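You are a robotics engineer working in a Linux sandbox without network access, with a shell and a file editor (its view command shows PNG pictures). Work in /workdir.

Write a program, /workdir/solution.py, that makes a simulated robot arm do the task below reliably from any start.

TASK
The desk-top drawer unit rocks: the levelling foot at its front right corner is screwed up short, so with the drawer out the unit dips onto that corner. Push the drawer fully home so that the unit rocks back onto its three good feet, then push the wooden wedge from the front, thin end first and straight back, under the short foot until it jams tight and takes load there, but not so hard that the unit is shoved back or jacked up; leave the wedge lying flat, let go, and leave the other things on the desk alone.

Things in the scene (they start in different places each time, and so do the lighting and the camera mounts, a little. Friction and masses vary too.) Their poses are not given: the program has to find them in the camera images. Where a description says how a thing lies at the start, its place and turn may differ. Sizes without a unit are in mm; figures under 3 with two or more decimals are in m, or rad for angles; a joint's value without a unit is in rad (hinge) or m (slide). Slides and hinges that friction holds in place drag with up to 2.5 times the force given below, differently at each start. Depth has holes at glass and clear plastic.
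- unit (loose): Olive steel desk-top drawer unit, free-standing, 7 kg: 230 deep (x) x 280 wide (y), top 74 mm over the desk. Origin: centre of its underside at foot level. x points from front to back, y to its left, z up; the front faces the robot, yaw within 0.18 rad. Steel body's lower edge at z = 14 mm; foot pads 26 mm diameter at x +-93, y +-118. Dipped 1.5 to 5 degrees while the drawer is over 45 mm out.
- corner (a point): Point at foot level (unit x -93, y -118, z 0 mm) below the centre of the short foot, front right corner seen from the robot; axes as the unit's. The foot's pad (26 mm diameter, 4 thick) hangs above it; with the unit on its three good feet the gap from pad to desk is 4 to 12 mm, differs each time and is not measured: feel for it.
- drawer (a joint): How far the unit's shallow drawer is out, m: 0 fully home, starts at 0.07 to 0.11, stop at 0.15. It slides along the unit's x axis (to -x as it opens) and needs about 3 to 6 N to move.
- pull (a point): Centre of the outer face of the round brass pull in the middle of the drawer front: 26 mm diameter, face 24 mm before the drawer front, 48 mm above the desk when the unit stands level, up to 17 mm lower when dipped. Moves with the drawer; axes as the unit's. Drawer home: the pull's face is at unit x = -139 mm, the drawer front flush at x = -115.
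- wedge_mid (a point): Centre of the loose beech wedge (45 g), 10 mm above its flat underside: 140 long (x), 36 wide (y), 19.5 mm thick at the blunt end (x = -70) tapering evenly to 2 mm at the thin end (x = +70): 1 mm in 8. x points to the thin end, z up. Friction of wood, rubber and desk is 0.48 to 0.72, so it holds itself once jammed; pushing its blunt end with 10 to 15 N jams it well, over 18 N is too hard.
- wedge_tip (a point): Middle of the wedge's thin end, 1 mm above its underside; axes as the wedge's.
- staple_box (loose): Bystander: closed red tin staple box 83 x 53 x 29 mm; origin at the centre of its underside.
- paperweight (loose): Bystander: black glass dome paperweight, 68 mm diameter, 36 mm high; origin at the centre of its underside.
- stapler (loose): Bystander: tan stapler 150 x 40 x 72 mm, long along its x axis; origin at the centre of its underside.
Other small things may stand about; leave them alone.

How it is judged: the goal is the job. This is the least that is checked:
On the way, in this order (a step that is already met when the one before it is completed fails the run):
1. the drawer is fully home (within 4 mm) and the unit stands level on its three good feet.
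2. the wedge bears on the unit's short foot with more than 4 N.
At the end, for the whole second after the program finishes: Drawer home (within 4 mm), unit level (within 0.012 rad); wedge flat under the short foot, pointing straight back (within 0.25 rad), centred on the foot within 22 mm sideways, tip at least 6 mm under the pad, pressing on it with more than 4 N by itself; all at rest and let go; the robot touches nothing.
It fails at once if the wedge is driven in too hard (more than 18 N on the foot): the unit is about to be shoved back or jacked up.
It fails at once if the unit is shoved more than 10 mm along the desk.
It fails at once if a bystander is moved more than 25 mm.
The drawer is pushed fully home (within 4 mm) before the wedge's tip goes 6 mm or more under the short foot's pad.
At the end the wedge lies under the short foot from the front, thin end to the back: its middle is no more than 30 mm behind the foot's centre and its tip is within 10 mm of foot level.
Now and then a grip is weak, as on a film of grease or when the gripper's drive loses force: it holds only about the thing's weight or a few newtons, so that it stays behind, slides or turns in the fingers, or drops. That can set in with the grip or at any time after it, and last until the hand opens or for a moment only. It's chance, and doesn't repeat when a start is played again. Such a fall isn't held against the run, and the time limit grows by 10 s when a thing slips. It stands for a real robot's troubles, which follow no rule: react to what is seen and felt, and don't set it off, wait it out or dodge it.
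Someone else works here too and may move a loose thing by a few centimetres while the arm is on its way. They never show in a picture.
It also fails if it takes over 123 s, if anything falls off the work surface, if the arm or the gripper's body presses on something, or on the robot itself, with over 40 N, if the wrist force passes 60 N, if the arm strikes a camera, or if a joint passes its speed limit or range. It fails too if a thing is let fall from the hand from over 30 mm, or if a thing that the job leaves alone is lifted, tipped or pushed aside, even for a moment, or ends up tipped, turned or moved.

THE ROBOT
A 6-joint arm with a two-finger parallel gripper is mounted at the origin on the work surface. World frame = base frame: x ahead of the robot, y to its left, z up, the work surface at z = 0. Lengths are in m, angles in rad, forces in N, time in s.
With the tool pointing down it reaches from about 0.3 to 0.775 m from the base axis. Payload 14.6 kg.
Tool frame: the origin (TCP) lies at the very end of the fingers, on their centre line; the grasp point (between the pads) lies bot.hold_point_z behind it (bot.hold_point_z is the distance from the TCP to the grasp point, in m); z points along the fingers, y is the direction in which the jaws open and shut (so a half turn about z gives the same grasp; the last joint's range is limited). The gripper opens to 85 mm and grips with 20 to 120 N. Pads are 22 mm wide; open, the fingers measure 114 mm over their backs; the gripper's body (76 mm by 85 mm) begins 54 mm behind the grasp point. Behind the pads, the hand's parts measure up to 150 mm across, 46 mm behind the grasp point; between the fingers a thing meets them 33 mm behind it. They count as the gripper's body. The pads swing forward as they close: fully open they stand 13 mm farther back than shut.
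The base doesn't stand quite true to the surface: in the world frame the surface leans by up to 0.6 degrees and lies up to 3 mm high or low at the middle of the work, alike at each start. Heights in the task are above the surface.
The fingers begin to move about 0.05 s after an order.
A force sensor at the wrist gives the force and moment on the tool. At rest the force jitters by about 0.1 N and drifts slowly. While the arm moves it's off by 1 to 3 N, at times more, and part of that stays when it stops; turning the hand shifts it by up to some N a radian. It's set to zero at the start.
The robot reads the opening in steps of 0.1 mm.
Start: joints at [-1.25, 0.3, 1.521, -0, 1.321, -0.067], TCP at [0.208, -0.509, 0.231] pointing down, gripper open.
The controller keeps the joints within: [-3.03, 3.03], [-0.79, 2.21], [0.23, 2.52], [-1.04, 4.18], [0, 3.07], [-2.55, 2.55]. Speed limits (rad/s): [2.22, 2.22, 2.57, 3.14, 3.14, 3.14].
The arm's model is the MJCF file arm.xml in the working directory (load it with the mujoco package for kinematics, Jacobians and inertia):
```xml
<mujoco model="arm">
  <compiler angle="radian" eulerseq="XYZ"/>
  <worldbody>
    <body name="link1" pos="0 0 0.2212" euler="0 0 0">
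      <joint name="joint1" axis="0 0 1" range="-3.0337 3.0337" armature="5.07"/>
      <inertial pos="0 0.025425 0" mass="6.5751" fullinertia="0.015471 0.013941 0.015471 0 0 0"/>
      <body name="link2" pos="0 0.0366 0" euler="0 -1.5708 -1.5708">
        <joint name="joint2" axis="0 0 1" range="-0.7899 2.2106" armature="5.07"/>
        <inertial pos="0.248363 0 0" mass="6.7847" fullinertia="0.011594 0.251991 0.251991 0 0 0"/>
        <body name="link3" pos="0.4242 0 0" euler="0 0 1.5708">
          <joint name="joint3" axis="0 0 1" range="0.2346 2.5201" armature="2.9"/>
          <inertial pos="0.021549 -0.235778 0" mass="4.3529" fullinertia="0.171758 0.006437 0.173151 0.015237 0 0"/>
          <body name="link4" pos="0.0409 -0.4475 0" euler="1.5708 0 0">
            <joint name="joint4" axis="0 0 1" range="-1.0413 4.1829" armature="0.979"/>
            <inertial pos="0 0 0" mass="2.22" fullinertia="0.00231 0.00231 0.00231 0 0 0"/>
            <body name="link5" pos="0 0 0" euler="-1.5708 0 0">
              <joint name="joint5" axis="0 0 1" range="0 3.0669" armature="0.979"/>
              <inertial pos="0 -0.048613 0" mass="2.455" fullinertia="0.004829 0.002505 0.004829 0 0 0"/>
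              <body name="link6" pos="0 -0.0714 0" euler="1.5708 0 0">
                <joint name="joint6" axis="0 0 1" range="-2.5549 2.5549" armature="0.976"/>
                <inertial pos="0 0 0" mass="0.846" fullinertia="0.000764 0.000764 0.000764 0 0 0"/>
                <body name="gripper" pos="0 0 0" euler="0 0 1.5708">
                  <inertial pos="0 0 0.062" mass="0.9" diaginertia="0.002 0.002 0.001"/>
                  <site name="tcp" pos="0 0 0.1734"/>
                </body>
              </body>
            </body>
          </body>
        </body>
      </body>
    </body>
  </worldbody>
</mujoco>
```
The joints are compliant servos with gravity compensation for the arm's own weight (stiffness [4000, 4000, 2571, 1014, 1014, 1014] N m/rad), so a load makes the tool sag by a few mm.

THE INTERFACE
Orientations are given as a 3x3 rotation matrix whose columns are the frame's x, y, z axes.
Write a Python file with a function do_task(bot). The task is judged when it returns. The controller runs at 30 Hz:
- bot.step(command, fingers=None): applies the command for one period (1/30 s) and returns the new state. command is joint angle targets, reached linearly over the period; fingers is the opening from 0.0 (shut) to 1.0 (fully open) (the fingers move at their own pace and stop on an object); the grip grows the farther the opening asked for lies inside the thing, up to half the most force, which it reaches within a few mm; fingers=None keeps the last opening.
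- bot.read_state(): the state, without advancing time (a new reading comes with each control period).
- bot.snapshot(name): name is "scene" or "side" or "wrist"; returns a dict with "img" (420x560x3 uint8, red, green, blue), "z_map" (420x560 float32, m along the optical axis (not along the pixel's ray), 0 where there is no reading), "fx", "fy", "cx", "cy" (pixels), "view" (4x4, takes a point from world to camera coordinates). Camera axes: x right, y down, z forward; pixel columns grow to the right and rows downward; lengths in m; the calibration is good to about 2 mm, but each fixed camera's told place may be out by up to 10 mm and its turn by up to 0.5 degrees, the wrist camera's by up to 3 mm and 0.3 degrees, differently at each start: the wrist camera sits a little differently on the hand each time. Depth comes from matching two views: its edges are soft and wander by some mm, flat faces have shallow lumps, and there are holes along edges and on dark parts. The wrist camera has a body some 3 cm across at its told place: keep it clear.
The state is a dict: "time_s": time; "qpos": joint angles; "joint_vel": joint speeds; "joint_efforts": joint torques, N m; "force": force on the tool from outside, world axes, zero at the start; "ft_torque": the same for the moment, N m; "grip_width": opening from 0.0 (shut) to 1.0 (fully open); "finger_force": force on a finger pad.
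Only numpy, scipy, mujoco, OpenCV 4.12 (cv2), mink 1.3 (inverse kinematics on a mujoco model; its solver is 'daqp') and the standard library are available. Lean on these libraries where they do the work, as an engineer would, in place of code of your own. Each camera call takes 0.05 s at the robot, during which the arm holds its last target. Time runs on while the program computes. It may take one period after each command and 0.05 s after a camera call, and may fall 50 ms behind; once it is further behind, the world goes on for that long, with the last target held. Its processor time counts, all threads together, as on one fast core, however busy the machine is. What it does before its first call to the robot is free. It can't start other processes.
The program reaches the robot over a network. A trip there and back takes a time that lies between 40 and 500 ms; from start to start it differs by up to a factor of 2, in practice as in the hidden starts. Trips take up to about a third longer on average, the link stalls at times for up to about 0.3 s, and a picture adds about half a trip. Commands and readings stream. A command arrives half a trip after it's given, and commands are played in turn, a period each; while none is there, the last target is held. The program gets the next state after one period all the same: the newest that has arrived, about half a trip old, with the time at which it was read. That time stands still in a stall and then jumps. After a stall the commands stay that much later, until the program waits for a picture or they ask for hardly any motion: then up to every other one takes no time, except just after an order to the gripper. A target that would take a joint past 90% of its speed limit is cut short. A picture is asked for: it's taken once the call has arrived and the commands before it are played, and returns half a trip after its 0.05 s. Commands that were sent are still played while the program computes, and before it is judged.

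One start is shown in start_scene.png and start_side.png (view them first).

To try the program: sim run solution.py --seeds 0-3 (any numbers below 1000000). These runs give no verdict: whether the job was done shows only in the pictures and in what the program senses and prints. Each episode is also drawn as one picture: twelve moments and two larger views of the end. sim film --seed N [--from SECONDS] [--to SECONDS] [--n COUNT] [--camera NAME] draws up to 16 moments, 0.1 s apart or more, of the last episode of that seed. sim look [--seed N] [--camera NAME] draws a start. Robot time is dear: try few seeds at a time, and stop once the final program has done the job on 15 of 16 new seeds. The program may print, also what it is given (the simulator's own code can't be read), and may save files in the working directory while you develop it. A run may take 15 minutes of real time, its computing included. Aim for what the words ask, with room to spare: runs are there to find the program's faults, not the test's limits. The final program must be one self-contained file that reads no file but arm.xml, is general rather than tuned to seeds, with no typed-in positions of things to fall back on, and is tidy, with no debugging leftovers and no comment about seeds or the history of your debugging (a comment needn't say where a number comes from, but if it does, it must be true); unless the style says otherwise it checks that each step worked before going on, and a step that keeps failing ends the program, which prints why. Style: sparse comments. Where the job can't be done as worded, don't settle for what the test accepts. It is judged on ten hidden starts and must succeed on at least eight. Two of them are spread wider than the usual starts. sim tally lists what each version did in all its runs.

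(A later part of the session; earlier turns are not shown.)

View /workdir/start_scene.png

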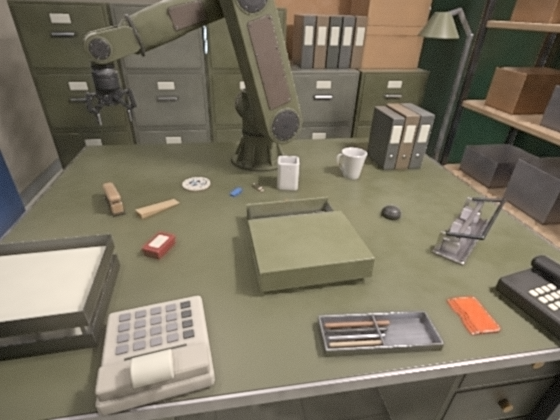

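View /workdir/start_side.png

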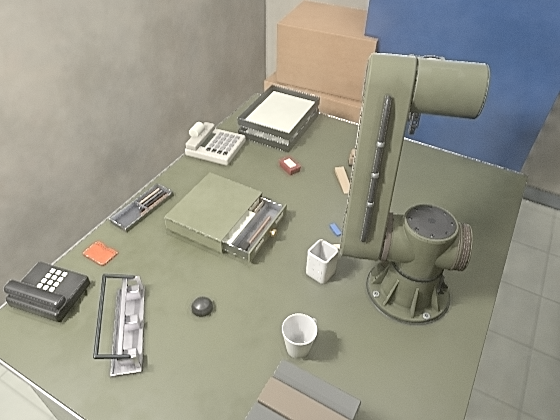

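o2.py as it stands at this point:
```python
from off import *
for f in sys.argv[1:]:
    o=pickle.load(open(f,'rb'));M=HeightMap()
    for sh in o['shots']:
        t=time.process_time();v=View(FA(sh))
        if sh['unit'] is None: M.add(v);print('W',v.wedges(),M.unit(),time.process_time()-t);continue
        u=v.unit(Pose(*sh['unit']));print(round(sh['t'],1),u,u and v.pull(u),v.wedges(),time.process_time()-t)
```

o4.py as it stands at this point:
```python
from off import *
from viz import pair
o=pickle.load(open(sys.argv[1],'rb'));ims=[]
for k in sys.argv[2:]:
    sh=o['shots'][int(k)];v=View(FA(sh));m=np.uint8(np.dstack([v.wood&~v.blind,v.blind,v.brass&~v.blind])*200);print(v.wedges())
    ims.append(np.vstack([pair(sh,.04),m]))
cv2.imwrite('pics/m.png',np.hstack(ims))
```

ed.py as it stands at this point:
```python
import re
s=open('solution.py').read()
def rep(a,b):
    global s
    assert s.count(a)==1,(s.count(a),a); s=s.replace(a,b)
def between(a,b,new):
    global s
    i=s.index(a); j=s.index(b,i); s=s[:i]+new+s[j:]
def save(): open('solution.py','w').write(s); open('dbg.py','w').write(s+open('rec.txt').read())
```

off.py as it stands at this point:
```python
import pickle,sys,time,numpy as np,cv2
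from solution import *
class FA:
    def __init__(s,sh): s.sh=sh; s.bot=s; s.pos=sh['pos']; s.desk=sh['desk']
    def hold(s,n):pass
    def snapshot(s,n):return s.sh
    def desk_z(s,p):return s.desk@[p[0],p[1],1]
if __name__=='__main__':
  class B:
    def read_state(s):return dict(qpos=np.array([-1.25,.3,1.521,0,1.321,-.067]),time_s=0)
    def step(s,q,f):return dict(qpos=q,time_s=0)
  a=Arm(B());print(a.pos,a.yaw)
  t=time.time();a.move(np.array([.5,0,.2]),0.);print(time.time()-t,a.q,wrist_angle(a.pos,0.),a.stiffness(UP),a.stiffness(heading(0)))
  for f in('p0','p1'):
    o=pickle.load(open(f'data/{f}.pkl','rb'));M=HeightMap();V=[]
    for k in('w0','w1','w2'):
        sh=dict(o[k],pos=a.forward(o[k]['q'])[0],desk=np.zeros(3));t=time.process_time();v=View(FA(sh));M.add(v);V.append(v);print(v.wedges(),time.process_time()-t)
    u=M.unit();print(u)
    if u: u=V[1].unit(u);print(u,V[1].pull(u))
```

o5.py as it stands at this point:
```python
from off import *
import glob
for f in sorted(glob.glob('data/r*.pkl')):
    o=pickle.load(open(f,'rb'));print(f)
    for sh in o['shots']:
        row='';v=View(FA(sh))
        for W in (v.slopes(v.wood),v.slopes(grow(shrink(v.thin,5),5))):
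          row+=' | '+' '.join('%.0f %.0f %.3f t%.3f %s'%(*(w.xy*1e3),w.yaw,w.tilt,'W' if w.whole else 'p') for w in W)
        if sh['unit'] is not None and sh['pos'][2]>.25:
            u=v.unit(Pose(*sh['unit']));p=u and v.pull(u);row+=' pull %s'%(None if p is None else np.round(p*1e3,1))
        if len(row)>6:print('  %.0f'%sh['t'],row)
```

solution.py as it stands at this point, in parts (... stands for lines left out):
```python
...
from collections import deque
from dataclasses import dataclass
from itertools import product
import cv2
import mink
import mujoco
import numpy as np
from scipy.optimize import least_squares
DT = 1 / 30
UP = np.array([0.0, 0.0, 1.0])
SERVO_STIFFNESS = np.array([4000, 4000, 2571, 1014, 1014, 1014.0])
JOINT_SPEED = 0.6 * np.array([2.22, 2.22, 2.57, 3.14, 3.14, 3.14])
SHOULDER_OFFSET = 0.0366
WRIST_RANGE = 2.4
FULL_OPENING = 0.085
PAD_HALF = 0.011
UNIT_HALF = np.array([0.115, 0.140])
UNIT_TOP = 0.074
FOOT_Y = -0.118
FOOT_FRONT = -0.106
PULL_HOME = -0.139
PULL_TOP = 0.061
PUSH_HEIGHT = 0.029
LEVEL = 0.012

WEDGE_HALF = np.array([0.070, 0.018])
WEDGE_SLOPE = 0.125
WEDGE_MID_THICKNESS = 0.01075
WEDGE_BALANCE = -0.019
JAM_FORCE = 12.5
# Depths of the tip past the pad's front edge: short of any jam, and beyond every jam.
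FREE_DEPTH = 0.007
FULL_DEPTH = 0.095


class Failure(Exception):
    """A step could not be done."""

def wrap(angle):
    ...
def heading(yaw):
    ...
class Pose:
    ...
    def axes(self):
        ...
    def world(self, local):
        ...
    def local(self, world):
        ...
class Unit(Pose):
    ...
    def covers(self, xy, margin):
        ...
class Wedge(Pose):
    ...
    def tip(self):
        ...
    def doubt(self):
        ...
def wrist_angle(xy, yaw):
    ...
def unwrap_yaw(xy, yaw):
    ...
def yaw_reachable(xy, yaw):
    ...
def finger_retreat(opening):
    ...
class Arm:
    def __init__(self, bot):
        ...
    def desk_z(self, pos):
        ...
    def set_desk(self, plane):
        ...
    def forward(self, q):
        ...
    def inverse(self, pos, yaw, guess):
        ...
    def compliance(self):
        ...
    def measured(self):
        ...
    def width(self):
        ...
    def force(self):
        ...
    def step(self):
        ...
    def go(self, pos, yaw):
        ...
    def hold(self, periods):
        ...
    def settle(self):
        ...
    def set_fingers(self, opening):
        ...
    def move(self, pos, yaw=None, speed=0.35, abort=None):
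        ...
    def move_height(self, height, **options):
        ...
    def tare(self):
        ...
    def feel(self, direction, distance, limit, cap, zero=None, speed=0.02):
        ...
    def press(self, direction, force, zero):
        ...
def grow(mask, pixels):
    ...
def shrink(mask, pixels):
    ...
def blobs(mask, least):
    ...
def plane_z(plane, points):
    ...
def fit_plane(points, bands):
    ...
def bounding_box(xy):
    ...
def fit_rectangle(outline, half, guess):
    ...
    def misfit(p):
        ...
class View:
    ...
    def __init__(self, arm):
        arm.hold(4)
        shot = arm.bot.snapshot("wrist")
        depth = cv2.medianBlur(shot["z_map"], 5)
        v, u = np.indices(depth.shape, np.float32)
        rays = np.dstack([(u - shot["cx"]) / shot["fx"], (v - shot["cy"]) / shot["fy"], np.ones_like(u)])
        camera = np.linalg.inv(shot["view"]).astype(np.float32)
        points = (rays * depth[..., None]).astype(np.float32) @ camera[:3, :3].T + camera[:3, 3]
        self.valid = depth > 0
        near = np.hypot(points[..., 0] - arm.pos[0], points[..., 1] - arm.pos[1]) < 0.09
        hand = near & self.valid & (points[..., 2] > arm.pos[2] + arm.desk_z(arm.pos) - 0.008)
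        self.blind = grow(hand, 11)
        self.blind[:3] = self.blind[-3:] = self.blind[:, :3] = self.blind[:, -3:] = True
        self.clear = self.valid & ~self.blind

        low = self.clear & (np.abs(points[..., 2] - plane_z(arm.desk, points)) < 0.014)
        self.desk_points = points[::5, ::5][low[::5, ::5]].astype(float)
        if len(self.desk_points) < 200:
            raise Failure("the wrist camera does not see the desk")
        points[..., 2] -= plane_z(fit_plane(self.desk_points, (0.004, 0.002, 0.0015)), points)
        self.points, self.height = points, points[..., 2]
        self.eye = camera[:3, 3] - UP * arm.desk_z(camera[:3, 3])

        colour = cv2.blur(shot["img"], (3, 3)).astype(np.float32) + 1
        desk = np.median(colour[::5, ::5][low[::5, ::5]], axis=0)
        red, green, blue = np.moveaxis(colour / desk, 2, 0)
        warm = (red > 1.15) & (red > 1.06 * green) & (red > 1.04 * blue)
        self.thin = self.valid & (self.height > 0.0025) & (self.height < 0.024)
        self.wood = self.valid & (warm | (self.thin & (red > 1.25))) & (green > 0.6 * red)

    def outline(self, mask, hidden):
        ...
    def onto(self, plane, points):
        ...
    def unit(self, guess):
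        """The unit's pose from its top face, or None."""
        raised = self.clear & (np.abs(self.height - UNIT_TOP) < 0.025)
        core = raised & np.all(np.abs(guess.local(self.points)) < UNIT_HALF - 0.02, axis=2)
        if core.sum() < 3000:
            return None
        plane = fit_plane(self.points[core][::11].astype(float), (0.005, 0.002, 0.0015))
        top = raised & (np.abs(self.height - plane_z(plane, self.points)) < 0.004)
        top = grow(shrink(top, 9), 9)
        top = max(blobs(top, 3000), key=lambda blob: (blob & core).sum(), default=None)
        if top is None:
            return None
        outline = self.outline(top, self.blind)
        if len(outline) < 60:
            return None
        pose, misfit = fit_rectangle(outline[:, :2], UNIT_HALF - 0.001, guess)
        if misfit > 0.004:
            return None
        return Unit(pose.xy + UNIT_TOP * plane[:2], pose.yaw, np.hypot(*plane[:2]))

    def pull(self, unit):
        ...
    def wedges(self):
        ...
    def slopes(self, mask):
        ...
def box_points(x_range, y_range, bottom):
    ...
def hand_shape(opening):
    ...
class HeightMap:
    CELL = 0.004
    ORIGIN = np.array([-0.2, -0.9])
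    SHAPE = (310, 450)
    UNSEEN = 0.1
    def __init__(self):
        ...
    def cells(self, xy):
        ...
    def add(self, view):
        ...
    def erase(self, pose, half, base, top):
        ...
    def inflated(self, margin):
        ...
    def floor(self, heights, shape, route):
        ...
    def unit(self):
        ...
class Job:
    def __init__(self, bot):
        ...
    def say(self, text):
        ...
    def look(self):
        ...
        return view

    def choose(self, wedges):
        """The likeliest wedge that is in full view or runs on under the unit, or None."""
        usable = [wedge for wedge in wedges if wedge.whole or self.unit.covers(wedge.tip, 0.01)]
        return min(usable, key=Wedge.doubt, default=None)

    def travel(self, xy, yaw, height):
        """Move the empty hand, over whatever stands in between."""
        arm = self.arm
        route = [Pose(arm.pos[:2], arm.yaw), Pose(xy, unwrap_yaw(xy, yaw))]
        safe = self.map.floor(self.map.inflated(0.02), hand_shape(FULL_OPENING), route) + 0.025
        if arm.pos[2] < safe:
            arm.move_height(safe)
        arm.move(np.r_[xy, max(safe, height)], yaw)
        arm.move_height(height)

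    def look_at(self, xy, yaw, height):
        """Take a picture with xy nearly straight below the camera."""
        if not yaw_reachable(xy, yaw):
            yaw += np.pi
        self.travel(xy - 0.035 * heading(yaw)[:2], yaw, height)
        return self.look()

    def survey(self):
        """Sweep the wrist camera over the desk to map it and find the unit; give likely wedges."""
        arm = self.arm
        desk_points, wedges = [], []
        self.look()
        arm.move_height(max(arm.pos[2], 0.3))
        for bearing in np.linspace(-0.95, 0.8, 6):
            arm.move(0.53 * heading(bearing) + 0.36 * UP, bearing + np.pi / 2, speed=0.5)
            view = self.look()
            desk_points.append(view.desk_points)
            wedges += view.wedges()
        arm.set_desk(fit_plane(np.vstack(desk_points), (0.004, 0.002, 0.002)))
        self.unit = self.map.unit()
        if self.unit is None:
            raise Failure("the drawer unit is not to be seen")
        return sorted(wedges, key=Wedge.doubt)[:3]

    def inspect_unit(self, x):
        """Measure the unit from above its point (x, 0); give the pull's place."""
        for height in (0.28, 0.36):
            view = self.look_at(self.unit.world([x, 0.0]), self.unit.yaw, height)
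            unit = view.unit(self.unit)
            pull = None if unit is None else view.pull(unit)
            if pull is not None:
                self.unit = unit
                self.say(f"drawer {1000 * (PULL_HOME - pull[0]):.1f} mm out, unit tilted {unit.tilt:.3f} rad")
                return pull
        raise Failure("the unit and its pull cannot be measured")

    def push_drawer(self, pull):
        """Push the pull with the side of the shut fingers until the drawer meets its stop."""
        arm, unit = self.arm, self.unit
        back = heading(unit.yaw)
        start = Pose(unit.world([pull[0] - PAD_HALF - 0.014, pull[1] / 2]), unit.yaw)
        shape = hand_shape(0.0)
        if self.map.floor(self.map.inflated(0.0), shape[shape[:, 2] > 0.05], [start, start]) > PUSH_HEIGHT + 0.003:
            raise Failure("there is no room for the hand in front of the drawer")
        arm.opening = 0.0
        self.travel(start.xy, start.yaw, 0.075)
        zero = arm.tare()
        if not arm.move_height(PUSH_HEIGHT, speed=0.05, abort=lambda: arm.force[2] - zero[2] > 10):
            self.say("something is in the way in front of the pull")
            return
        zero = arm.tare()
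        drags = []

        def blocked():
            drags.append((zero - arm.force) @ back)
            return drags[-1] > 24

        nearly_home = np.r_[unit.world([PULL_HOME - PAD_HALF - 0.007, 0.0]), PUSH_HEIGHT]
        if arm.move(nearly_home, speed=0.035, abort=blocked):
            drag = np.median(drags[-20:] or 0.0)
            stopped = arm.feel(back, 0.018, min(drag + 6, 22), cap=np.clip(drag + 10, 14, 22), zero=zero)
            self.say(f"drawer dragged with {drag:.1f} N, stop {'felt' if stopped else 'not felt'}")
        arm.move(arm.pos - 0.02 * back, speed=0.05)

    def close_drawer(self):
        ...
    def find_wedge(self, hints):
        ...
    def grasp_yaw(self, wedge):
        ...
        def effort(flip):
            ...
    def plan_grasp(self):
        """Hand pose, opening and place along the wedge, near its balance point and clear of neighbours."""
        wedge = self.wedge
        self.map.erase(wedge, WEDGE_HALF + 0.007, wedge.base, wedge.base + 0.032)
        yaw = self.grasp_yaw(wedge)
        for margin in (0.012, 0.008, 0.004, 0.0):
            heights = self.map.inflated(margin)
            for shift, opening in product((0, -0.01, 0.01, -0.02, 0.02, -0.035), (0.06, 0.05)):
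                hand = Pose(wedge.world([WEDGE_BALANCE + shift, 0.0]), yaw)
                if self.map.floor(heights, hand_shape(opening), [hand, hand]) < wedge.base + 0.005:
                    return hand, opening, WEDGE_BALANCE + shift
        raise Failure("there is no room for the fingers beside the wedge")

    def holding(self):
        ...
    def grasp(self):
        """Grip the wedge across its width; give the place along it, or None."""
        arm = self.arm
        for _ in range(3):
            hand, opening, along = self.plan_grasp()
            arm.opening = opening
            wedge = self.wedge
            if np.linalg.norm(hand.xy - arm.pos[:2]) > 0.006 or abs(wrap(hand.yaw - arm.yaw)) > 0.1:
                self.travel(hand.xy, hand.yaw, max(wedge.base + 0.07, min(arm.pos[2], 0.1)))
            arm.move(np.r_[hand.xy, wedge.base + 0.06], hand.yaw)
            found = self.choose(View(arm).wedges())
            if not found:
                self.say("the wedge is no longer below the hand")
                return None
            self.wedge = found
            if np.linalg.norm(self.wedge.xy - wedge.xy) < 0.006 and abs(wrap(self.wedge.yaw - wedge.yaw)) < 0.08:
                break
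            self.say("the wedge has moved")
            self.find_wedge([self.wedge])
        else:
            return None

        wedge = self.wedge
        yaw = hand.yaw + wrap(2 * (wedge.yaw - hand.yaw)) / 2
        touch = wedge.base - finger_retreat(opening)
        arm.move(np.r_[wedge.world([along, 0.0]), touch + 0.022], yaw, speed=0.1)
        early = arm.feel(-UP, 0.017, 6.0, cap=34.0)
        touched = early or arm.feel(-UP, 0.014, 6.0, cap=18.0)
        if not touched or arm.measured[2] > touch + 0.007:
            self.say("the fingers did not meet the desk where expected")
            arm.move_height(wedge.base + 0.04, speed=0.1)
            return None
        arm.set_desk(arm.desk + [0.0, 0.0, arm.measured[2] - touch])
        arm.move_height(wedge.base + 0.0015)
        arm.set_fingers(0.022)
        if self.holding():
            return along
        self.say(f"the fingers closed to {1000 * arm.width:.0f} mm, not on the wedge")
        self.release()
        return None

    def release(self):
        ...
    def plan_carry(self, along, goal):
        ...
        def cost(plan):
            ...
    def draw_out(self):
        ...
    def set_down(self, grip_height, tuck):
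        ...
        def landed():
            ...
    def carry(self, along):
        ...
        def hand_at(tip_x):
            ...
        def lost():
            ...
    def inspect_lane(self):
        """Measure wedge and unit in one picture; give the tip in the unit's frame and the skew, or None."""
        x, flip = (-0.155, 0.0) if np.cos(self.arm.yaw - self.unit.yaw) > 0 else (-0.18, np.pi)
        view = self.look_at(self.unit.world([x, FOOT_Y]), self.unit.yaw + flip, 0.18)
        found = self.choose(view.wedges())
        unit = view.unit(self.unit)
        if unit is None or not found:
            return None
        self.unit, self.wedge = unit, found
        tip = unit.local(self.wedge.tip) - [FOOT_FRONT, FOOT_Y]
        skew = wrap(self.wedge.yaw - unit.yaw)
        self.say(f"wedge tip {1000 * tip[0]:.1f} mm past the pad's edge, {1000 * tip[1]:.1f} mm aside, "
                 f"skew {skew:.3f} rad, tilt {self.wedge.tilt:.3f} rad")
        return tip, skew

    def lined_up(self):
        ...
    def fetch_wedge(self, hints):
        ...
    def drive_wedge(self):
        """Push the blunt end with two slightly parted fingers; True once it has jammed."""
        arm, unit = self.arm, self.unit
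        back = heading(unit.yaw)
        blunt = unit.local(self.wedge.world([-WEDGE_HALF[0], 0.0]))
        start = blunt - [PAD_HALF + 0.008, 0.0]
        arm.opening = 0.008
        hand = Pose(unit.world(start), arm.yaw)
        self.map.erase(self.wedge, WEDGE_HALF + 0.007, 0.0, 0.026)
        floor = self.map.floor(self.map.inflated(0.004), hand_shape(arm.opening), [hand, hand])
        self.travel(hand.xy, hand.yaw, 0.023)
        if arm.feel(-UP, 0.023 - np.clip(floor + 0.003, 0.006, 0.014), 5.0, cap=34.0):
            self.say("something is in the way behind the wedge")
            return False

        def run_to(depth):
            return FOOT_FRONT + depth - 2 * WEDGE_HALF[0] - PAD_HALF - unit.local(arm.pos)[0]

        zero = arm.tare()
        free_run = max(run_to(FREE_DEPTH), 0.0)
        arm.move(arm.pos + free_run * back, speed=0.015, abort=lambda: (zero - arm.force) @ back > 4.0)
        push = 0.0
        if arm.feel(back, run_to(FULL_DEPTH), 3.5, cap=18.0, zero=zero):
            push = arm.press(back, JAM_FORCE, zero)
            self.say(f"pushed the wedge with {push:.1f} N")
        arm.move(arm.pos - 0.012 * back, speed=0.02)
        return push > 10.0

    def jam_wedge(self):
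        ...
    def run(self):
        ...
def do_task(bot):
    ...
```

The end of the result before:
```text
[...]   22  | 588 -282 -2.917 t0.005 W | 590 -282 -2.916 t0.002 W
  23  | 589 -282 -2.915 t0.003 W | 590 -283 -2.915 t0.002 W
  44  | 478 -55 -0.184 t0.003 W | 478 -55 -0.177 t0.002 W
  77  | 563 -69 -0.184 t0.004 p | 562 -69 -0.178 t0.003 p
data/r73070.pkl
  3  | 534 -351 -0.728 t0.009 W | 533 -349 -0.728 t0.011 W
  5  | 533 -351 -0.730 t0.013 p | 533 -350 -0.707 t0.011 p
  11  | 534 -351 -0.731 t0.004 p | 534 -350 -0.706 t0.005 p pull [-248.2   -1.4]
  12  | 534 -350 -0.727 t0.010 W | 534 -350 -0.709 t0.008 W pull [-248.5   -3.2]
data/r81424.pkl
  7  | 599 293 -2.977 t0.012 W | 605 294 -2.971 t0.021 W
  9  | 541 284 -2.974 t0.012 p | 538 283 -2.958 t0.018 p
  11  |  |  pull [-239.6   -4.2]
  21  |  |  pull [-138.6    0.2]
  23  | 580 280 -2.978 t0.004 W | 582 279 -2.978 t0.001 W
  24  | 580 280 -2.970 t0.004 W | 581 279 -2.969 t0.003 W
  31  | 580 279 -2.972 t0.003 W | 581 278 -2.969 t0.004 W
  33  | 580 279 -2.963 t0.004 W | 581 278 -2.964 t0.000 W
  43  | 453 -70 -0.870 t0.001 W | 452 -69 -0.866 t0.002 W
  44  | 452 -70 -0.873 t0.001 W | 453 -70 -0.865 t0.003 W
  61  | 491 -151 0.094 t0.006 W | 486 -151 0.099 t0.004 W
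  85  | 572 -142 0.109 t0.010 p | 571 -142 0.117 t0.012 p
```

```bash
cd /workdir; sim run solution.py --seeds 106 | grep -v drawn; sim run solution.py --seeds 200-207 | grep -v drawn
```

```text
seed 106: ran (54.47 s)
  peaks (forces smoothed over 0.04 s; joint_speed as a share of its limit): {'wrist_N': 24.72, 'joint_speed': 0.44}
  printed:
     10.8 s: drawer 109.2 mm out, unit tilted 0.035 rad
     19.3 s: drawer dragged with 5.0 N, stop felt
     21.3 s: drawer -0.4 mm out, unit tilted 0.000 rad
     29.5 s: carrying the wedge 49 mm over the desk
     39.0 s: wedge tip -2.6 mm past the pad's edge, 0.8 mm aside, skew 0.006 rad, tilt 0.002 rad
     50.9 s: pushed the wedge with 11.9 N
     51.5 s: the wedge has jammed
     52.7 s: wedge tip 26.9 mm past the pad's edge, 0.5 mm aside, skew 0.011 rad, tilt 0.009 rad
     52.7 s: done
1 run
seed 200: ran (77.33 s)
  peaks (forces smoothed over 0.04 s; joint_speed as a share of its limit): {'wrist_N': 24.29, 'joint_speed': 0.56}
  printed:
     12.0 s: drawer 93.9 mm out, unit tilted 0.058 rad
     21.5 s: drawer dragged with 4.2 N, stop felt
     23.5 s: drawer 0.7 mm out, unit tilted 0.001 rad
     27.4 s: the wedge has moved
     40.5 s: carrying the wedge 24 mm over the desk
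     51.5 s: wedge tip -1.3 mm past the pad's edge, 1.5 mm aside, skew -0.003 rad, tilt 0.002 rad
     73.5 s: pushed the wedge with 12.1 N
     74.1 s: the wedge has jammed
     75.3 s: wedge tip 55.1 mm past the pad's edge, 10.0 mm aside, skew 0.062 rad, tilt 0.009 rad
     75.3 s: done
seed 201: ran (68.09 s)
  peaks (forces smoothed over 0.04 s; joint_speed as a share of its limit): {'wrist_N': 26.31, 'joint_speed': 0.49}
  printed:
     11.8 s: drawer 98.9 mm out, unit tilted 0.055 rad
     21.3 s: drawer dragged with 5.3 N, stop felt
     23.2 s: drawer 0.7 mm out, unit tilted 0.000 rad
     33.1 s: carrying the wedge 24 mm over the desk
     43.4 s: wedge tip -4.6 mm past the pad's edge, 0.3 mm aside, skew -0.021 rad, tilt 0.005 rad
     64.3 s: pushed the wedge with 12.4 N
     64.9 s: the wedge has jammed
     66.1 s: wedge tip 52.1 mm past the pad's edge, 0.6 mm aside, skew -0.012 rad, tilt 0.005 rad
     66.1 s: done
seed 202: stopped at 133.00 s: out of time (133.0 s, 0.07 s of it while the program computed)
  peaks (forces smoothed over 0.04 s; joint_speed as a share of its limit): {'wrist_N': 27.5, 'joint_speed': 0.6}
  printed:
     10.7 s: drawer 83.3 mm out, unit tilted 0.050 rad
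     19.0 s: drawer dragged with 3.7 N, stop felt
     21.0 s: drawer 0.5 mm out, unit tilted 0.000 rad
     29.9 s: carrying the wedge 24 mm over the desk
     40.4 s: wedge tip -10.6 mm past the pad's edge, -1.0 mm aside, skew 0.010 rad, tilt 0.005 rad
     56.1 s: pushed the wedge with 12.3 N
     56.8 s: the wedge has jammed
     58.2 s: wedge tip 49.0 mm past the pad's edge, -32.1 mm aside, skew 0.013 rad, tilt 0.003 rad
     60.7 s: the wedge is no longer below the hand
     92.3 s: carrying the wedge 24 mm over the desk
     92.4 s: the wedge slipped from the fingers
    110.3 s: carrying the wedge 24 mm over the desk
    118.5 s: wedge tip -9.6 mm past the pad's edge, 2.3 mm aside, skew -0.003 rad, tilt 0.003 rad
seed 203: ran (67.38 s)
  peaks (forces smoothed over 0.04 s; joint_speed as a share of its limit): {'wrist_N': 24.05, 'joint_speed': 0.53}; upsets: ['wedge was moved 23 mm at 23.8 s']
  printed:
     11.4 s: drawer 86.7 mm out, unit tilted 0.072 rad
     19.9 s: drawer dragged with 3.3 N, stop felt
     21.9 s: drawer -0.6 mm out, unit tilted 0.000 rad
     31.1 s: carrying the wedge 24 mm over the desk
     42.8 s: wedge tip -4.0 mm past the pad's edge, -0.2 mm aside, skew 0.006 rad, tilt 0.002 rad
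     63.7 s: pushed the wedge with 11.9 N
     64.3 s: the wedge has jammed
     65.5 s: wedge tip 74.4 mm past the pad's edge, -0.2 mm aside, skew 0.005 rad, tilt 0.007 rad
     65.5 s: done
seed 204: ran (60.45 s)
  peaks (forces smoothed over 0.04 s; joint_speed as a share of its limit): {'wrist_N': 21.71, 'joint_speed': 0.58}
  printed:
     11.0 s: drawer 71.3 mm out, unit tilted 0.037 rad
     18.7 s: drawer dragged with 3.7 N, stop felt
     20.7 s: drawer 0.5 mm out, unit tilted 0.001 rad
     29.4 s: carrying the wedge 24 mm over the desk
     41.1 s: wedge tip -3.8 mm past the pad's edge, -1.2 mm aside, skew 0.003 rad, tilt 0.004 rad
     56.5 s: pushed the wedge with 12.1 N
     57.2 s: the wedge has jammed
     58.6 s: wedge tip 34.0 mm past the pad's edge, -1.2 mm aside, skew 0.001 rad, tilt 0.009 rad
     58.6 s: done
seed 205: ran (59.37 s, 0.05 s of it while the program computed)
  peaks (forces smoothed over 0.04 s; joint_speed as a share of its limit): {'wrist_N': 25.94, 'joint_speed': 0.59}; upsets: ['wedge was moved 21 mm at 13.7 s']
  printed:
     11.1 s: drawer 88.5 mm out, unit tilted 0.034 rad
     18.9 s: drawer dragged with 3.5 N, stop felt
     20.8 s: drawer -0.6 mm out, unit tilted 0.001 rad
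     29.9 s: carrying the wedge 24 mm over the desk
     41.3 s: wedge tip -2.7 mm past the pad's edge, -0.3 mm aside, skew -0.004 rad, tilt 0.002 rad
     55.4 s: pushed the wedge with 11.8 N
     56.0 s: the wedge has jammed
     57.4 s: wedge tip 29.5 mm past the pad's edge, -1.4 mm aside, skew -0.004 rad, tilt 0.007 rad
     57.4 s: done
seed 206: ran (65.43 s)
  peaks (forces smoothed over 0.04 s; joint_speed as a share of its limit): {'wrist_N': 25.09, 'joint_speed': 0.59}; upsets: ['wedge was moved 22 mm at 25.2 s']
  printed:
     11.8 s: drawer 104.6 mm out, unit tilted 0.033 rad
     21.1 s: drawer dragged with 5.2 N, stop felt
     23.1 s: drawer -0.3 mm out, unit tilted 0.001 rad
     33.3 s: carrying the wedge 24 mm over the desk
     45.6 s: wedge tip -5.8 mm past the pad's edge, 0.1 mm aside, skew 0.006 rad, tilt 0.007 rad
     61.3 s: pushed the wedge with 12.0 N
     62.0 s: the wedge has jammed
     63.5 s: wedge tip 25.3 mm past the pad's edge, -0.4 mm aside, skew -0.003 rad, tilt 0.005 rad
     63.5 s: done
seed 207: ran (60.04 s)
  peaks (forces smoothed over 0.04 s; joint_speed as a share of its limit): {'wrist_N': 23.97, 'joint_speed': 0.58}; upsets: ['wedge was moved 16 mm at 21.7 s']
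  printed:
     10.8 s: drawer 103.3 mm out, unit tilted 0.053 rad
     18.5 s: drawer dragged with 3.5 N, stop felt
     20.5 s: drawer -0.3 mm out, unit tilted 0.000 rad
     29.1 s: carrying the wedge 24 mm over the desk
     39.5 s: wedge tip 0.3 mm past the pad's edge, 2.4 mm aside, skew 0.006 rad, tilt 0.002 rad
     56.2 s: pushed the wedge with 12.2 N
     56.8 s: the wedge has jammed
     58.2 s: wedge tip 51.8 mm past the pad's edge, 3.1 mm aside, skew 0.022 rad, tilt 0.024 rad
     58.2 s: done
8 run
```

```bash
cd /workdir; cat dbg.py - > t4.py <<'E'
def _pre(job,r):
    o=job.fetch_wedge; n=[0]
    def f(h):
        n[0]+=1
        if n[0]>1: raise Failure('stop')
        o(h)
    job.fetch_wedge=f
E
sim run t4.py --seeds 200,202 | grep -v drawn
```

View /workdir/pics/look_1.png

```text
seed 200: ran (77.33 s)
  peaks (forces smoothed over 0.04 s; joint_speed as a share of its limit): {'wrist_N': 24.29, 'joint_speed': 0.56}
  printed:
     12.0 s: drawer 93.9 mm out, unit tilted 0.058 rad
     21.5 s: drawer dragged with 4.2 N, stop felt
     23.5 s: drawer 0.7 mm out, unit tilted 0.001 rad
     27.4 s: the wedge has moved
     40.5 s: carrying the wedge 24 mm over the desk
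     51.5 s: wedge tip -1.3 mm past the pad's edge, 1.5 mm aside, skew -0.003 rad, tilt 0.002 rad
     73.5 s: pushed the wedge with 12.1 N
     74.1 s: the wedge has jammed
     75.3 s: wedge tip 55.1 mm past the pad's edge, 10.0 mm aside, skew 0.062 rad, tilt 0.009 rad
     75.3 s: done
    data/r58163.pkl
seed 202: ran (60.03 s, 0.06 s of it while the program computed)
  peaks (forces smoothed over 0.04 s; joint_speed as a share of its limit): {'wrist_N': 22.64, 'joint_speed': 0.6}
  printed:
     10.7 s: drawer 83.3 mm out, unit tilted 0.050 rad
     19.0 s: drawer dragged with 3.7 N, stop felt
     21.0 s: drawer 0.5 mm out, unit tilted 0.000 rad
     29.9 s: carrying the wedge 24 mm over the desk
     40.4 s: wedge tip -10.6 mm past the pad's edge, -1.0 mm aside, skew 0.010 rad, tilt 0.005 rad
     56.1 s: pushed the wedge with 12.3 N
     56.8 s: the wedge has jammed
     58.2 s: wedge tip 49.0 mm past the pad's edge, -32.1 mm aside, skew 0.013 rad, tilt 0.003 rad
     58.2 s: giving up: stop
    data/r90998.pkl
2 run
```

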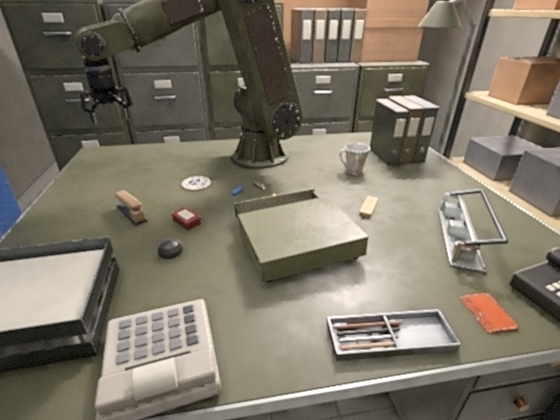

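```bash
cd /workdir; sed -i 's/v.brass&/v.thin\&/' o4.py; python o2.py data/r90998.pkl data/r58163.pkl | grep -v '^W' | sed 's/np.float64//g;s/array//g'; python o4.py data/r58163.pkl 9 10 -1; cp pics/m.png pics/m2.png;  python o4.py data/r90998.pkl -2 -1
```

View /workdir/pics/m.png

View /workdir/pics/m2.png

```text
10.7 Unit(xy=([0.70868757, 0.07931352]), yaw=(0.06930865515787438), tilt=(0.050150703446555284)) [-0.22234094 -0.00312663] [Wedge(xy=([0.42212397, 0.29785196]), yaw=(-2.7333696427487344), base=0.0, tilt=(0.00831931343209458), whole=True)] 0.06194855499999985
21.0 Unit(xy=([0.70845164, 0.07883826]), yaw=(0.07374219031214221), tilt=(0.00030320373472655964)) [-1.39520978e-01 -1.98025195e-05] [Wedge(xy=([0.42055494, 0.29765417]), yaw=(-2.7488086783242993), base=0.0, tilt=(0.007179178572186014), whole=False)] 0.05971850600000006
22.6 None None [Wedge(xy=([0.4212379 , 0.29670436]), yaw=(-2.748939049781997), base=0.0, tilt=(0.014161842837294757), whole=True)] 0.03694959099999995
24.1 None None [Wedge(xy=([0.42106463, 0.29656747]), yaw=(-2.7478928214513014), base=0.0, tilt=(0.0008597526170647919), whole=True)] 0.040030220000000005
40.4 Unit(xy=([0.71246954, 0.07911331]), yaw=(0.06755606998843022), tilt=(0.0010223581993797637)) [-0.14369477 -0.00565594] [Wedge(xy=([ 0.5344167 , -0.05286518]), yaw=(0.07716240746358283), base=0.0, tilt=(0.0052525993786225805), whole=True)] 0.05593988900000002
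58.2 Unit(xy=([0.71057788, 0.11000282]), yaw=(0.06558567193073823), tilt=(0.00037401806790755176)) [-0.1398032  -0.01981143] [Wedge(xy=([ 0.59372826, -0.04898462]), yaw=(0.07840999346107136), base=0.0, tilt=(0.00274512974116373), whole=False)] 0.0559846180000001
12.0 Unit(xy=([0.67003305, 0.0723678 ]), yaw=(-0.11140910828374218), tilt=(0.058059968287264715)) [-0.23290401 -0.00115828] [] 0.06440376699999995
23.5 Unit(xy=([0.67032363, 0.07168391]), yaw=(-0.11691420191490201), tilt=(0.000649683065465468)) [-1.39728756e-01 -4.44340893e-05] [] 0.05092097100000004
25.7 None None [Wedge(xy=([ 0.36015978, -0.33172228]), yaw=(-0.5363173842298514), base=0.0, tilt=(0.0024404047241458984), whole=True)] 0.034697760000000244
27.4 None None [Wedge(xy=([ 0.35415912, -0.32845676]), yaw=(-0.5221979458206443), base=0.0, tilt=(0.0029926460203557746), whole=True)] 0.04090143100000043
28.8 None None [Wedge(xy=([ 0.35984576, -0.33147453]), yaw=(-0.5327821614166002), base=0.0, tilt=(0.0022283691194944343), whole=True)] 0.0366848209999997
30.5 None None [Wedge(xy=([ 0.35808751, -0.33079676]), yaw=(-0.5249488198029462), base=0.0, tilt=(0.0027117250495524913), whole=True)] 0.048130221000000084
51.5 Unit(xy=([0.66854655, 0.07212036]), yaw=(-0.11070806861942688), tilt=(0.0005579939292411158)) [-0.13771415 -0.00581976] [Wedge(xy=([ 0.47952795, -0.02389652]), yaw=(-0.11406240192648287), base=0.0, tilt=(0.0015601142057953211), whole=True)] 0.05290855600000022
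75.3 Unit(xy=([0.66870142, 0.07189611]), yaw=(-0.11428118978486128), tilt=(0.0016019115035092058)) [-0.13838942 -0.00561703] [Wedge(xy=([ 0.53588874, -0.02596168]), yaw=(-0.05223416499703104), base=0.0, tilt=(0.008618023951242476), whole=False)] 0.05595050699999993
[Wedge(xy=array([ 0.36015978, -0.33172228]), yaw=np.float64(-0.5363173842298514), base=0.0, tilt=np.float64(0.0024404047241458984), whole=True)]
[Wedge(xy=array([ 0.35415912, -0.32845676]), yaw=np.float64(-0.5221979458206443), base=0.0, tilt=np.float64(0.0029926460203557746), whole=True)]
[Wedge(xy=array([ 0.53588874, -0.02596168]), yaw=np.float64(-0.05223416499703104), base=0.0, tilt=np.float64(0.008618023951242476), whole=False)]
[Wedge(xy=array([ 0.5344167 , -0.05286518]), yaw=np.float64(0.07716240746358283), base=0.0, tilt=np.float64(0.0052525993786225805), whole=True)]
[Wedge(xy=array([ 0.59372826, -0.04898462]), yaw=np.float64(0.07840999346107136), base=0.0, tilt=np.float64(0.00274512974116373), whole=False)]
```

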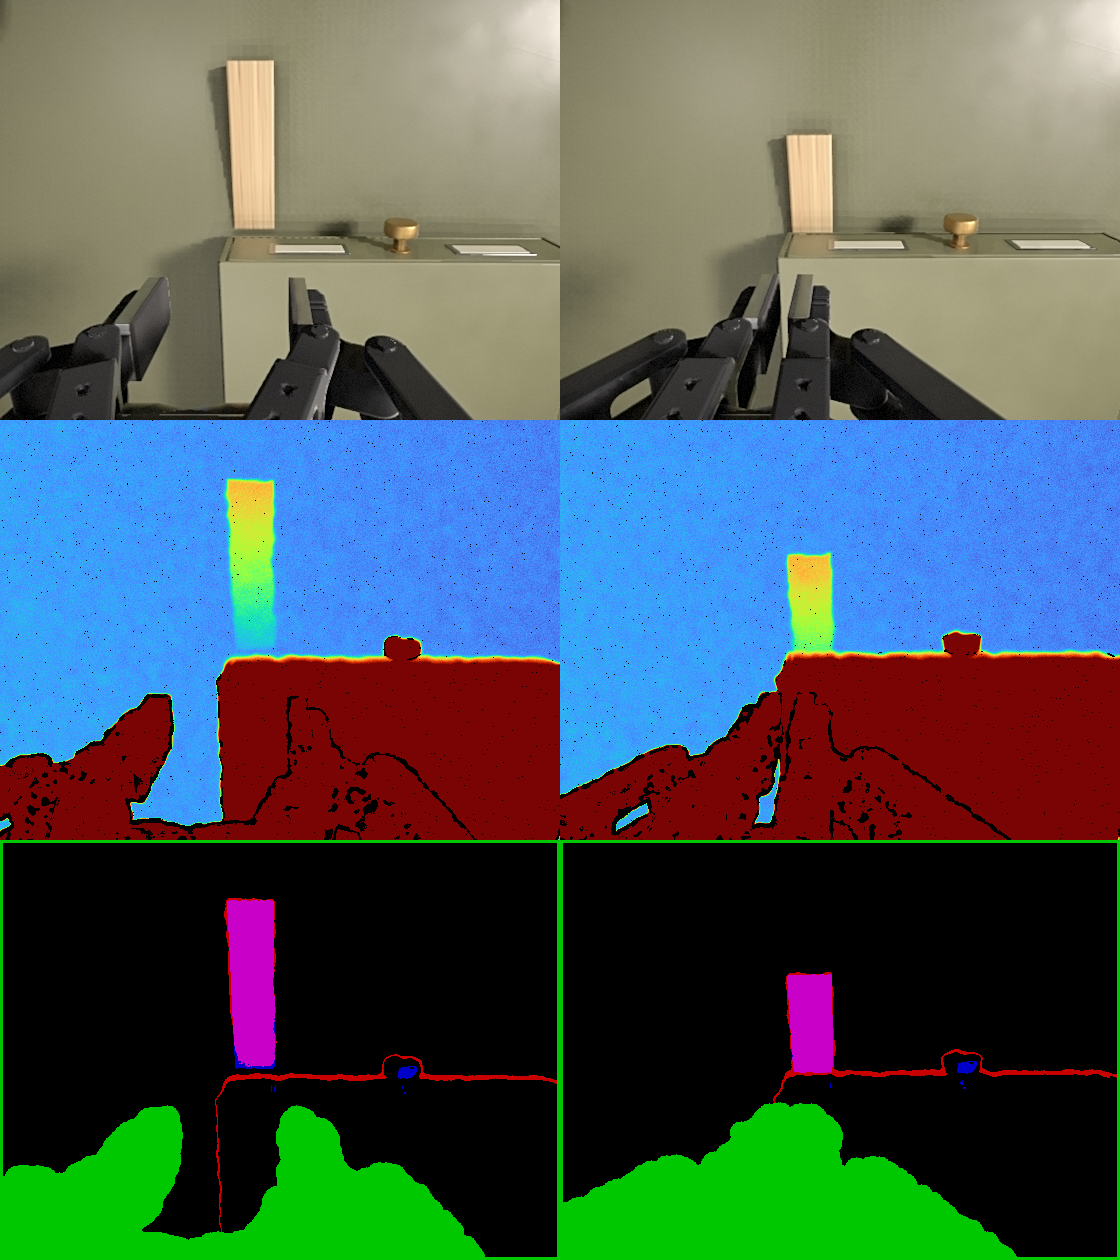

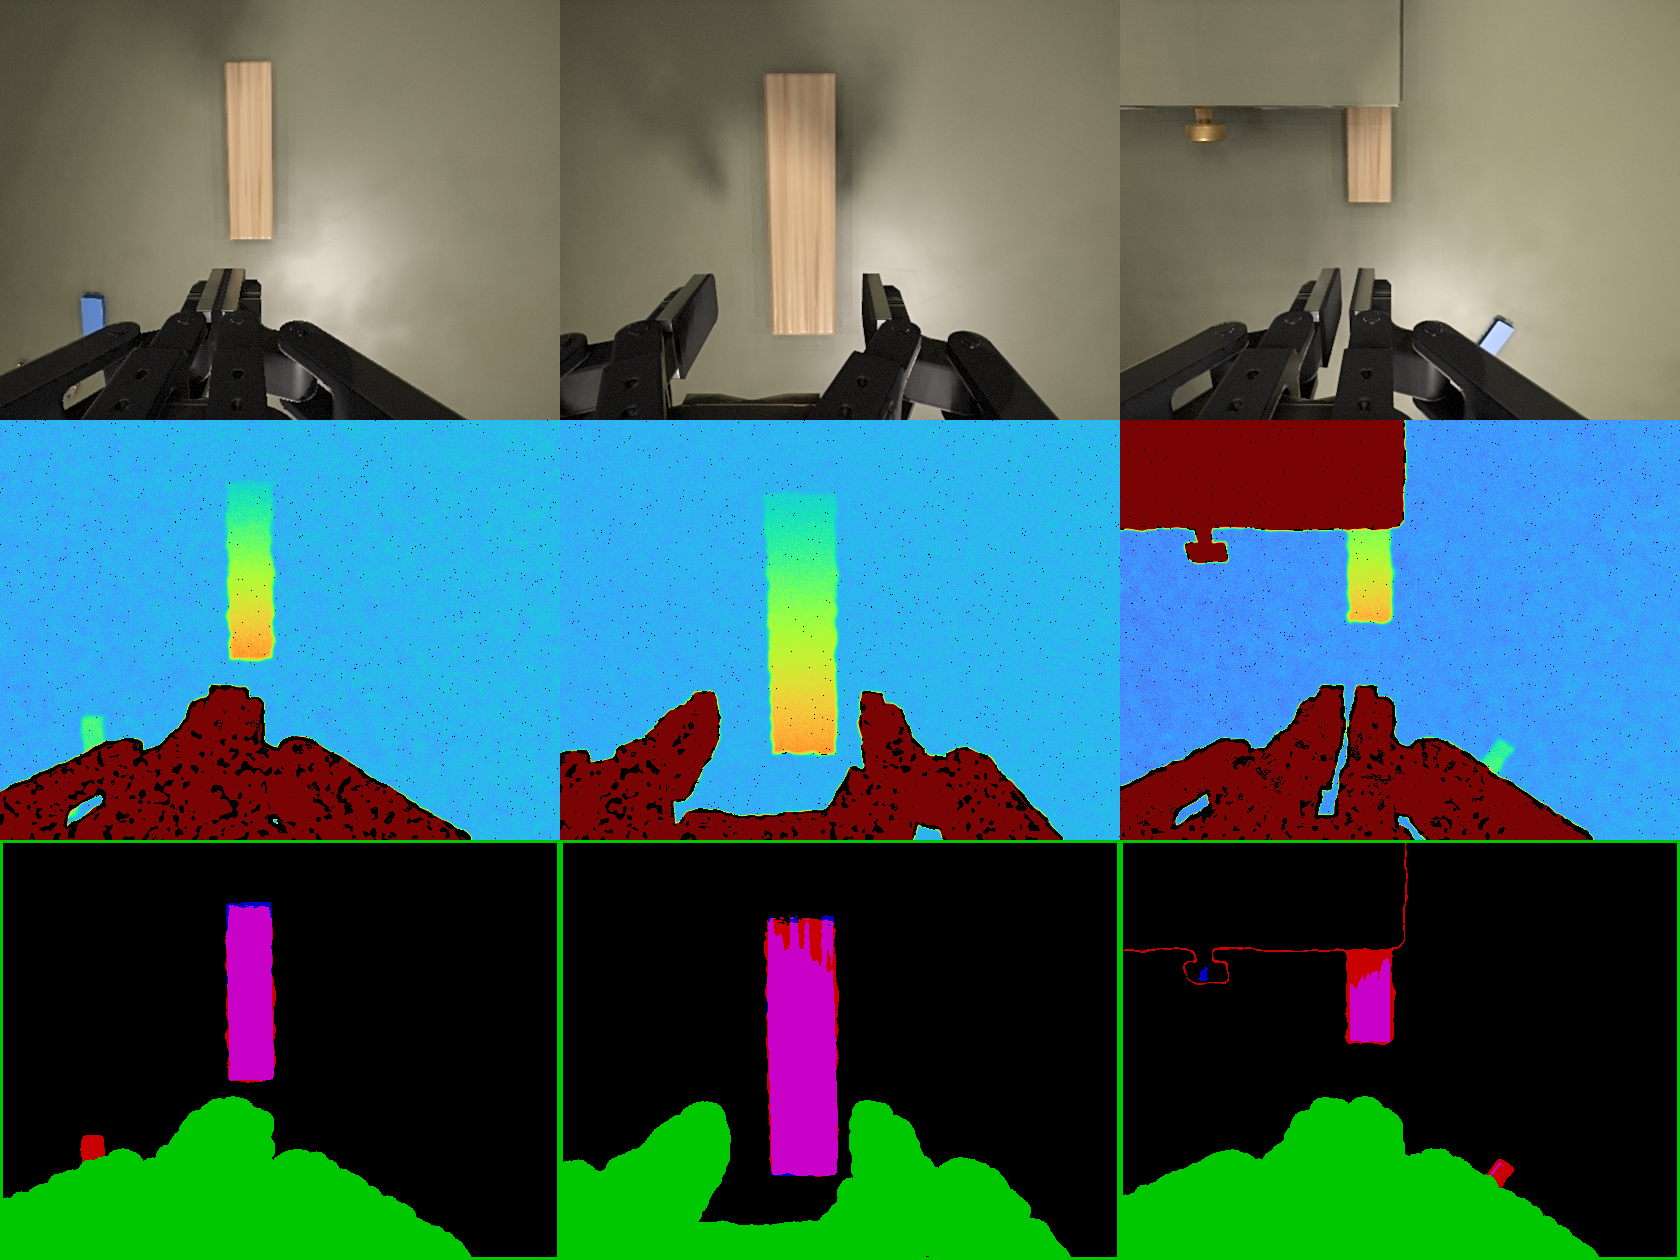

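```bash
cd /workdir; cat > e9.py <<'E'
from ed import *
rep("""        warm = (red > 1.15) & (red > 1.06 * green) & (red > 1.04 * blue)
""","""        warm, bright = (red > 1.06 * green) & (red > 1.04 * blue), red > 1.2
""")
rep("(warm | (self.thin & (red > 1.25)))","np.where(self.thin, warm | bright, warm & bright)")
rep("""        if misfit > 0.004:
            return None
""","""        x, y = pose.local(outline).T
        on_sides = (np.abs(np.abs(y) - UNIT_HALF[1]) < 0.005) & (x > 0.012 - UNIT_HALF[0])
        if misfit > 0.004 or on_sides.sum() < 15:
            return None
""")
rep("""    def travel(self, xy, yaw, height):
        \"\"\"Move the empty hand, over whatever stands in between.\"\"\"
""","""    def travel(self, xy, yaw, height, opening):
        \"\"\"Move the empty hand over whatever stands in between, setting the fingers on the way.\"\"\"
""")
rep("""            arm.move_height(safe)
""","""            arm.move_height(safe)
        arm.opening = opening
""")
rep("[:2], yaw, height)\n        return self.look()","[:2], yaw, height, FULL_OPENING)\n        return self.look()")
rep("""        arm.opening = 0.0
        self.travel(start.xy, start.yaw, 0.075)
""","""        self.travel(start.xy, start.yaw, 0.075, opening=0.0)
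""")
between("            arm.opening = opening\n            wedge = self.wedge","            found = self.choose(View","""            wedge = self.wedge
            self.travel(hand.xy, hand.yaw, wedge.base + 0.06, opening)
""")
rep("        arm.opening = 0.008\n","")
rep("hand_shape(arm.opening), [hand, hand])\n        self.travel(hand.xy, hand.yaw, 0.023)","hand_shape(PUSH_OPENING), [hand, hand])\n        self.travel(hand.xy, hand.yaw, 0.023, PUSH_OPENING)")
rep("JAM_FORCE = 12.5\n","JAM_FORCE = 12.5\nPUSH_OPENING = 0.008\n")
rep("""        unit = view.unit(self.unit)
        if unit is None or not found:
            return None
        self.unit, self.wedge = unit, found
""","""        if not found:
            return None
        unit = view.unit(self.unit)
        if unit is None:
            self.say("the unit's corner is hidden, so its earlier pose is kept")
            unit = self.unit
        self.unit, self.wedge = unit, found
""")
rep("""        arm.move_height(max(arm.pos[2], 0.3))
""","""        arm.move_height(max(arm.pos[2], 0.3))
        arm.opening = FULL_OPENING
""")
save()
E
python e9.py; cat > o7.py <<'E'
from off import *
import glob
for f in sorted(glob.glob('data/r*.pkl')):
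    o=pickle.load(open(f,'rb'));row=f[5:11]
    for sh in o['shots']:
        if sh['unit'] is None: continue
        v=View(FA(sh));G=Pose(*sh['unit']);u=v.unit(G);W=v.slopes(v.wood)
        if sh['pos'][2]>.25: row+=' U' if u else ' !U'
        elif abs(sh['pos'][2]-.18)<.004 or (sh['t']>36 and abs(sh['pos'][2]-.17)<.004 and abs(G.local(sh['pos'])[1]+.118)<.002):
            row+=' [%s %s]'%('%.0f'%(1e3*G.local(u.xy)[1]) if u else 'None',' '.join('%.0f/%.3f/%.3f'%(1e3*G.local(w.tip)[1]+118,wrap(w.yaw-G.yaw),w.tilt) for w in W))
        else: row+=' '+(','.join('%.0f:%.0f'%tuple(w.xy*1e3) for w in W) or '!W')
    print(row)
E
python o7.py; sim run solution.py --seeds 200,202 | grep -v drawn
```

```text
r00000 U U 647:-299 646:-299 [-0 -1/0.002/0.003] [-0 -1/-0.005/0.001]
r05584 U U 482:299 482:299 [-1 2/0.001/0.002] [-0 2/-0.001/0.001]
r19564 U U 374:-330 375:-330 [-0 21/0.207/0.001] [None 20/0.201/0.001] 491:-76 [-0 2/0.001/0.003] [-0 2/-0.007/0.003]
r25337 U U 583:-302 583:-302 [-1 0/0.012/0.001] [None 1/-0.001/0.012] [None -1/-0.030/0.006]
r27906 U U 515:318 515:318 [-1 0/0.002/0.004] [None 1/0.015/0.002]
r37092 U U 515:409 515:409 [0 -2/0.000/0.004] [-0 -3/-0.005/0.002]
r38087 U U 426:-339 426:-340 [-2 -1/-0.001/0.003] [1 -1/-0.004/0.002]
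r58163 U U 360:-331 359:-331 360:-331 358:-331 [0 -0/-0.016/0.003] [-0 3/-0.004/0.007]
r61828 U U 501:458 501:458 [2 0/-0.004/0.003] [None -0/0.008/0.006] [None -1/-0.002/0.011]
r63416 U U 629:294 629:295 449:-31 448:-32 447:-32 447:-32 [None -1/-0.007/0.004] [None -1/-0.011/0.002]
r68794 U U 589:-282 589:-283 [1 -0/-0.004/0.002] [None 1/-0.005/0.003]
r73070 U U
r81424 U U 581:279 581:279 581:278 581:278 452:-70 453:-70 [None 2/-0.001/0.005] [None 3/0.007/0.012]
r90998 U U 422:296 422:296 [None -0/0.008/0.009] [None -1/0.017/0.003]
seed 200: ran (74.43 s)
  peaks (forces smoothed over 0.04 s; joint_speed as a share of its limit): {'wrist_N': 24.29, 'joint_speed': 0.56}
  printed:
     12.0 s: drawer 93.9 mm out, unit tilted 0.058 rad
     21.5 s: drawer dragged with 4.2 N, stop felt
     23.5 s: drawer 0.7 mm out, unit tilted 0.001 rad
     36.9 s: carrying the wedge 24 mm over the desk
     47.9 s: wedge tip -3.0 mm past the pad's edge, 0.5 mm aside, skew -0.014 rad, tilt 0.007 rad
     70.6 s: pushed the wedge with 12.4 N
     71.1 s: the wedge has jammed
     72.4 s: wedge tip 53.6 mm past the pad's edge, 1.8 mm aside, skew -0.002 rad, tilt 0.005 rad
     72.4 s: done
seed 202: ran (60.62 s)
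  peaks (forces smoothed over 0.04 s; joint_speed as a share of its limit): {'wrist_N': 25.12, 'joint_speed': 0.59}
  printed:
     10.7 s: drawer 83.3 mm out, unit tilted 0.050 rad
     19.0 s: drawer dragged with 3.7 N, stop felt
     21.0 s: drawer 0.5 mm out, unit tilted 0.000 rad
     29.3 s: carrying the wedge 24 mm over the desk
     40.1 s: the unit's corner is hidden, so its earlier pose is kept
     40.1 s: wedge tip -7.6 mm past the pad's edge, -0.5 mm aside, skew 0.004 rad, tilt 0.006 rad
     56.8 s: pushed the wedge with 12.3 N
     57.4 s: the wedge has jammed
     58.8 s: the unit's corner is hidden, so its earlier pose is kept
     58.8 s: wedge tip 50.9 mm past the pad's edge, 1.0 mm aside, skew 0.018 rad, tilt 0.002 rad
     58.8 s: done
2 run
```

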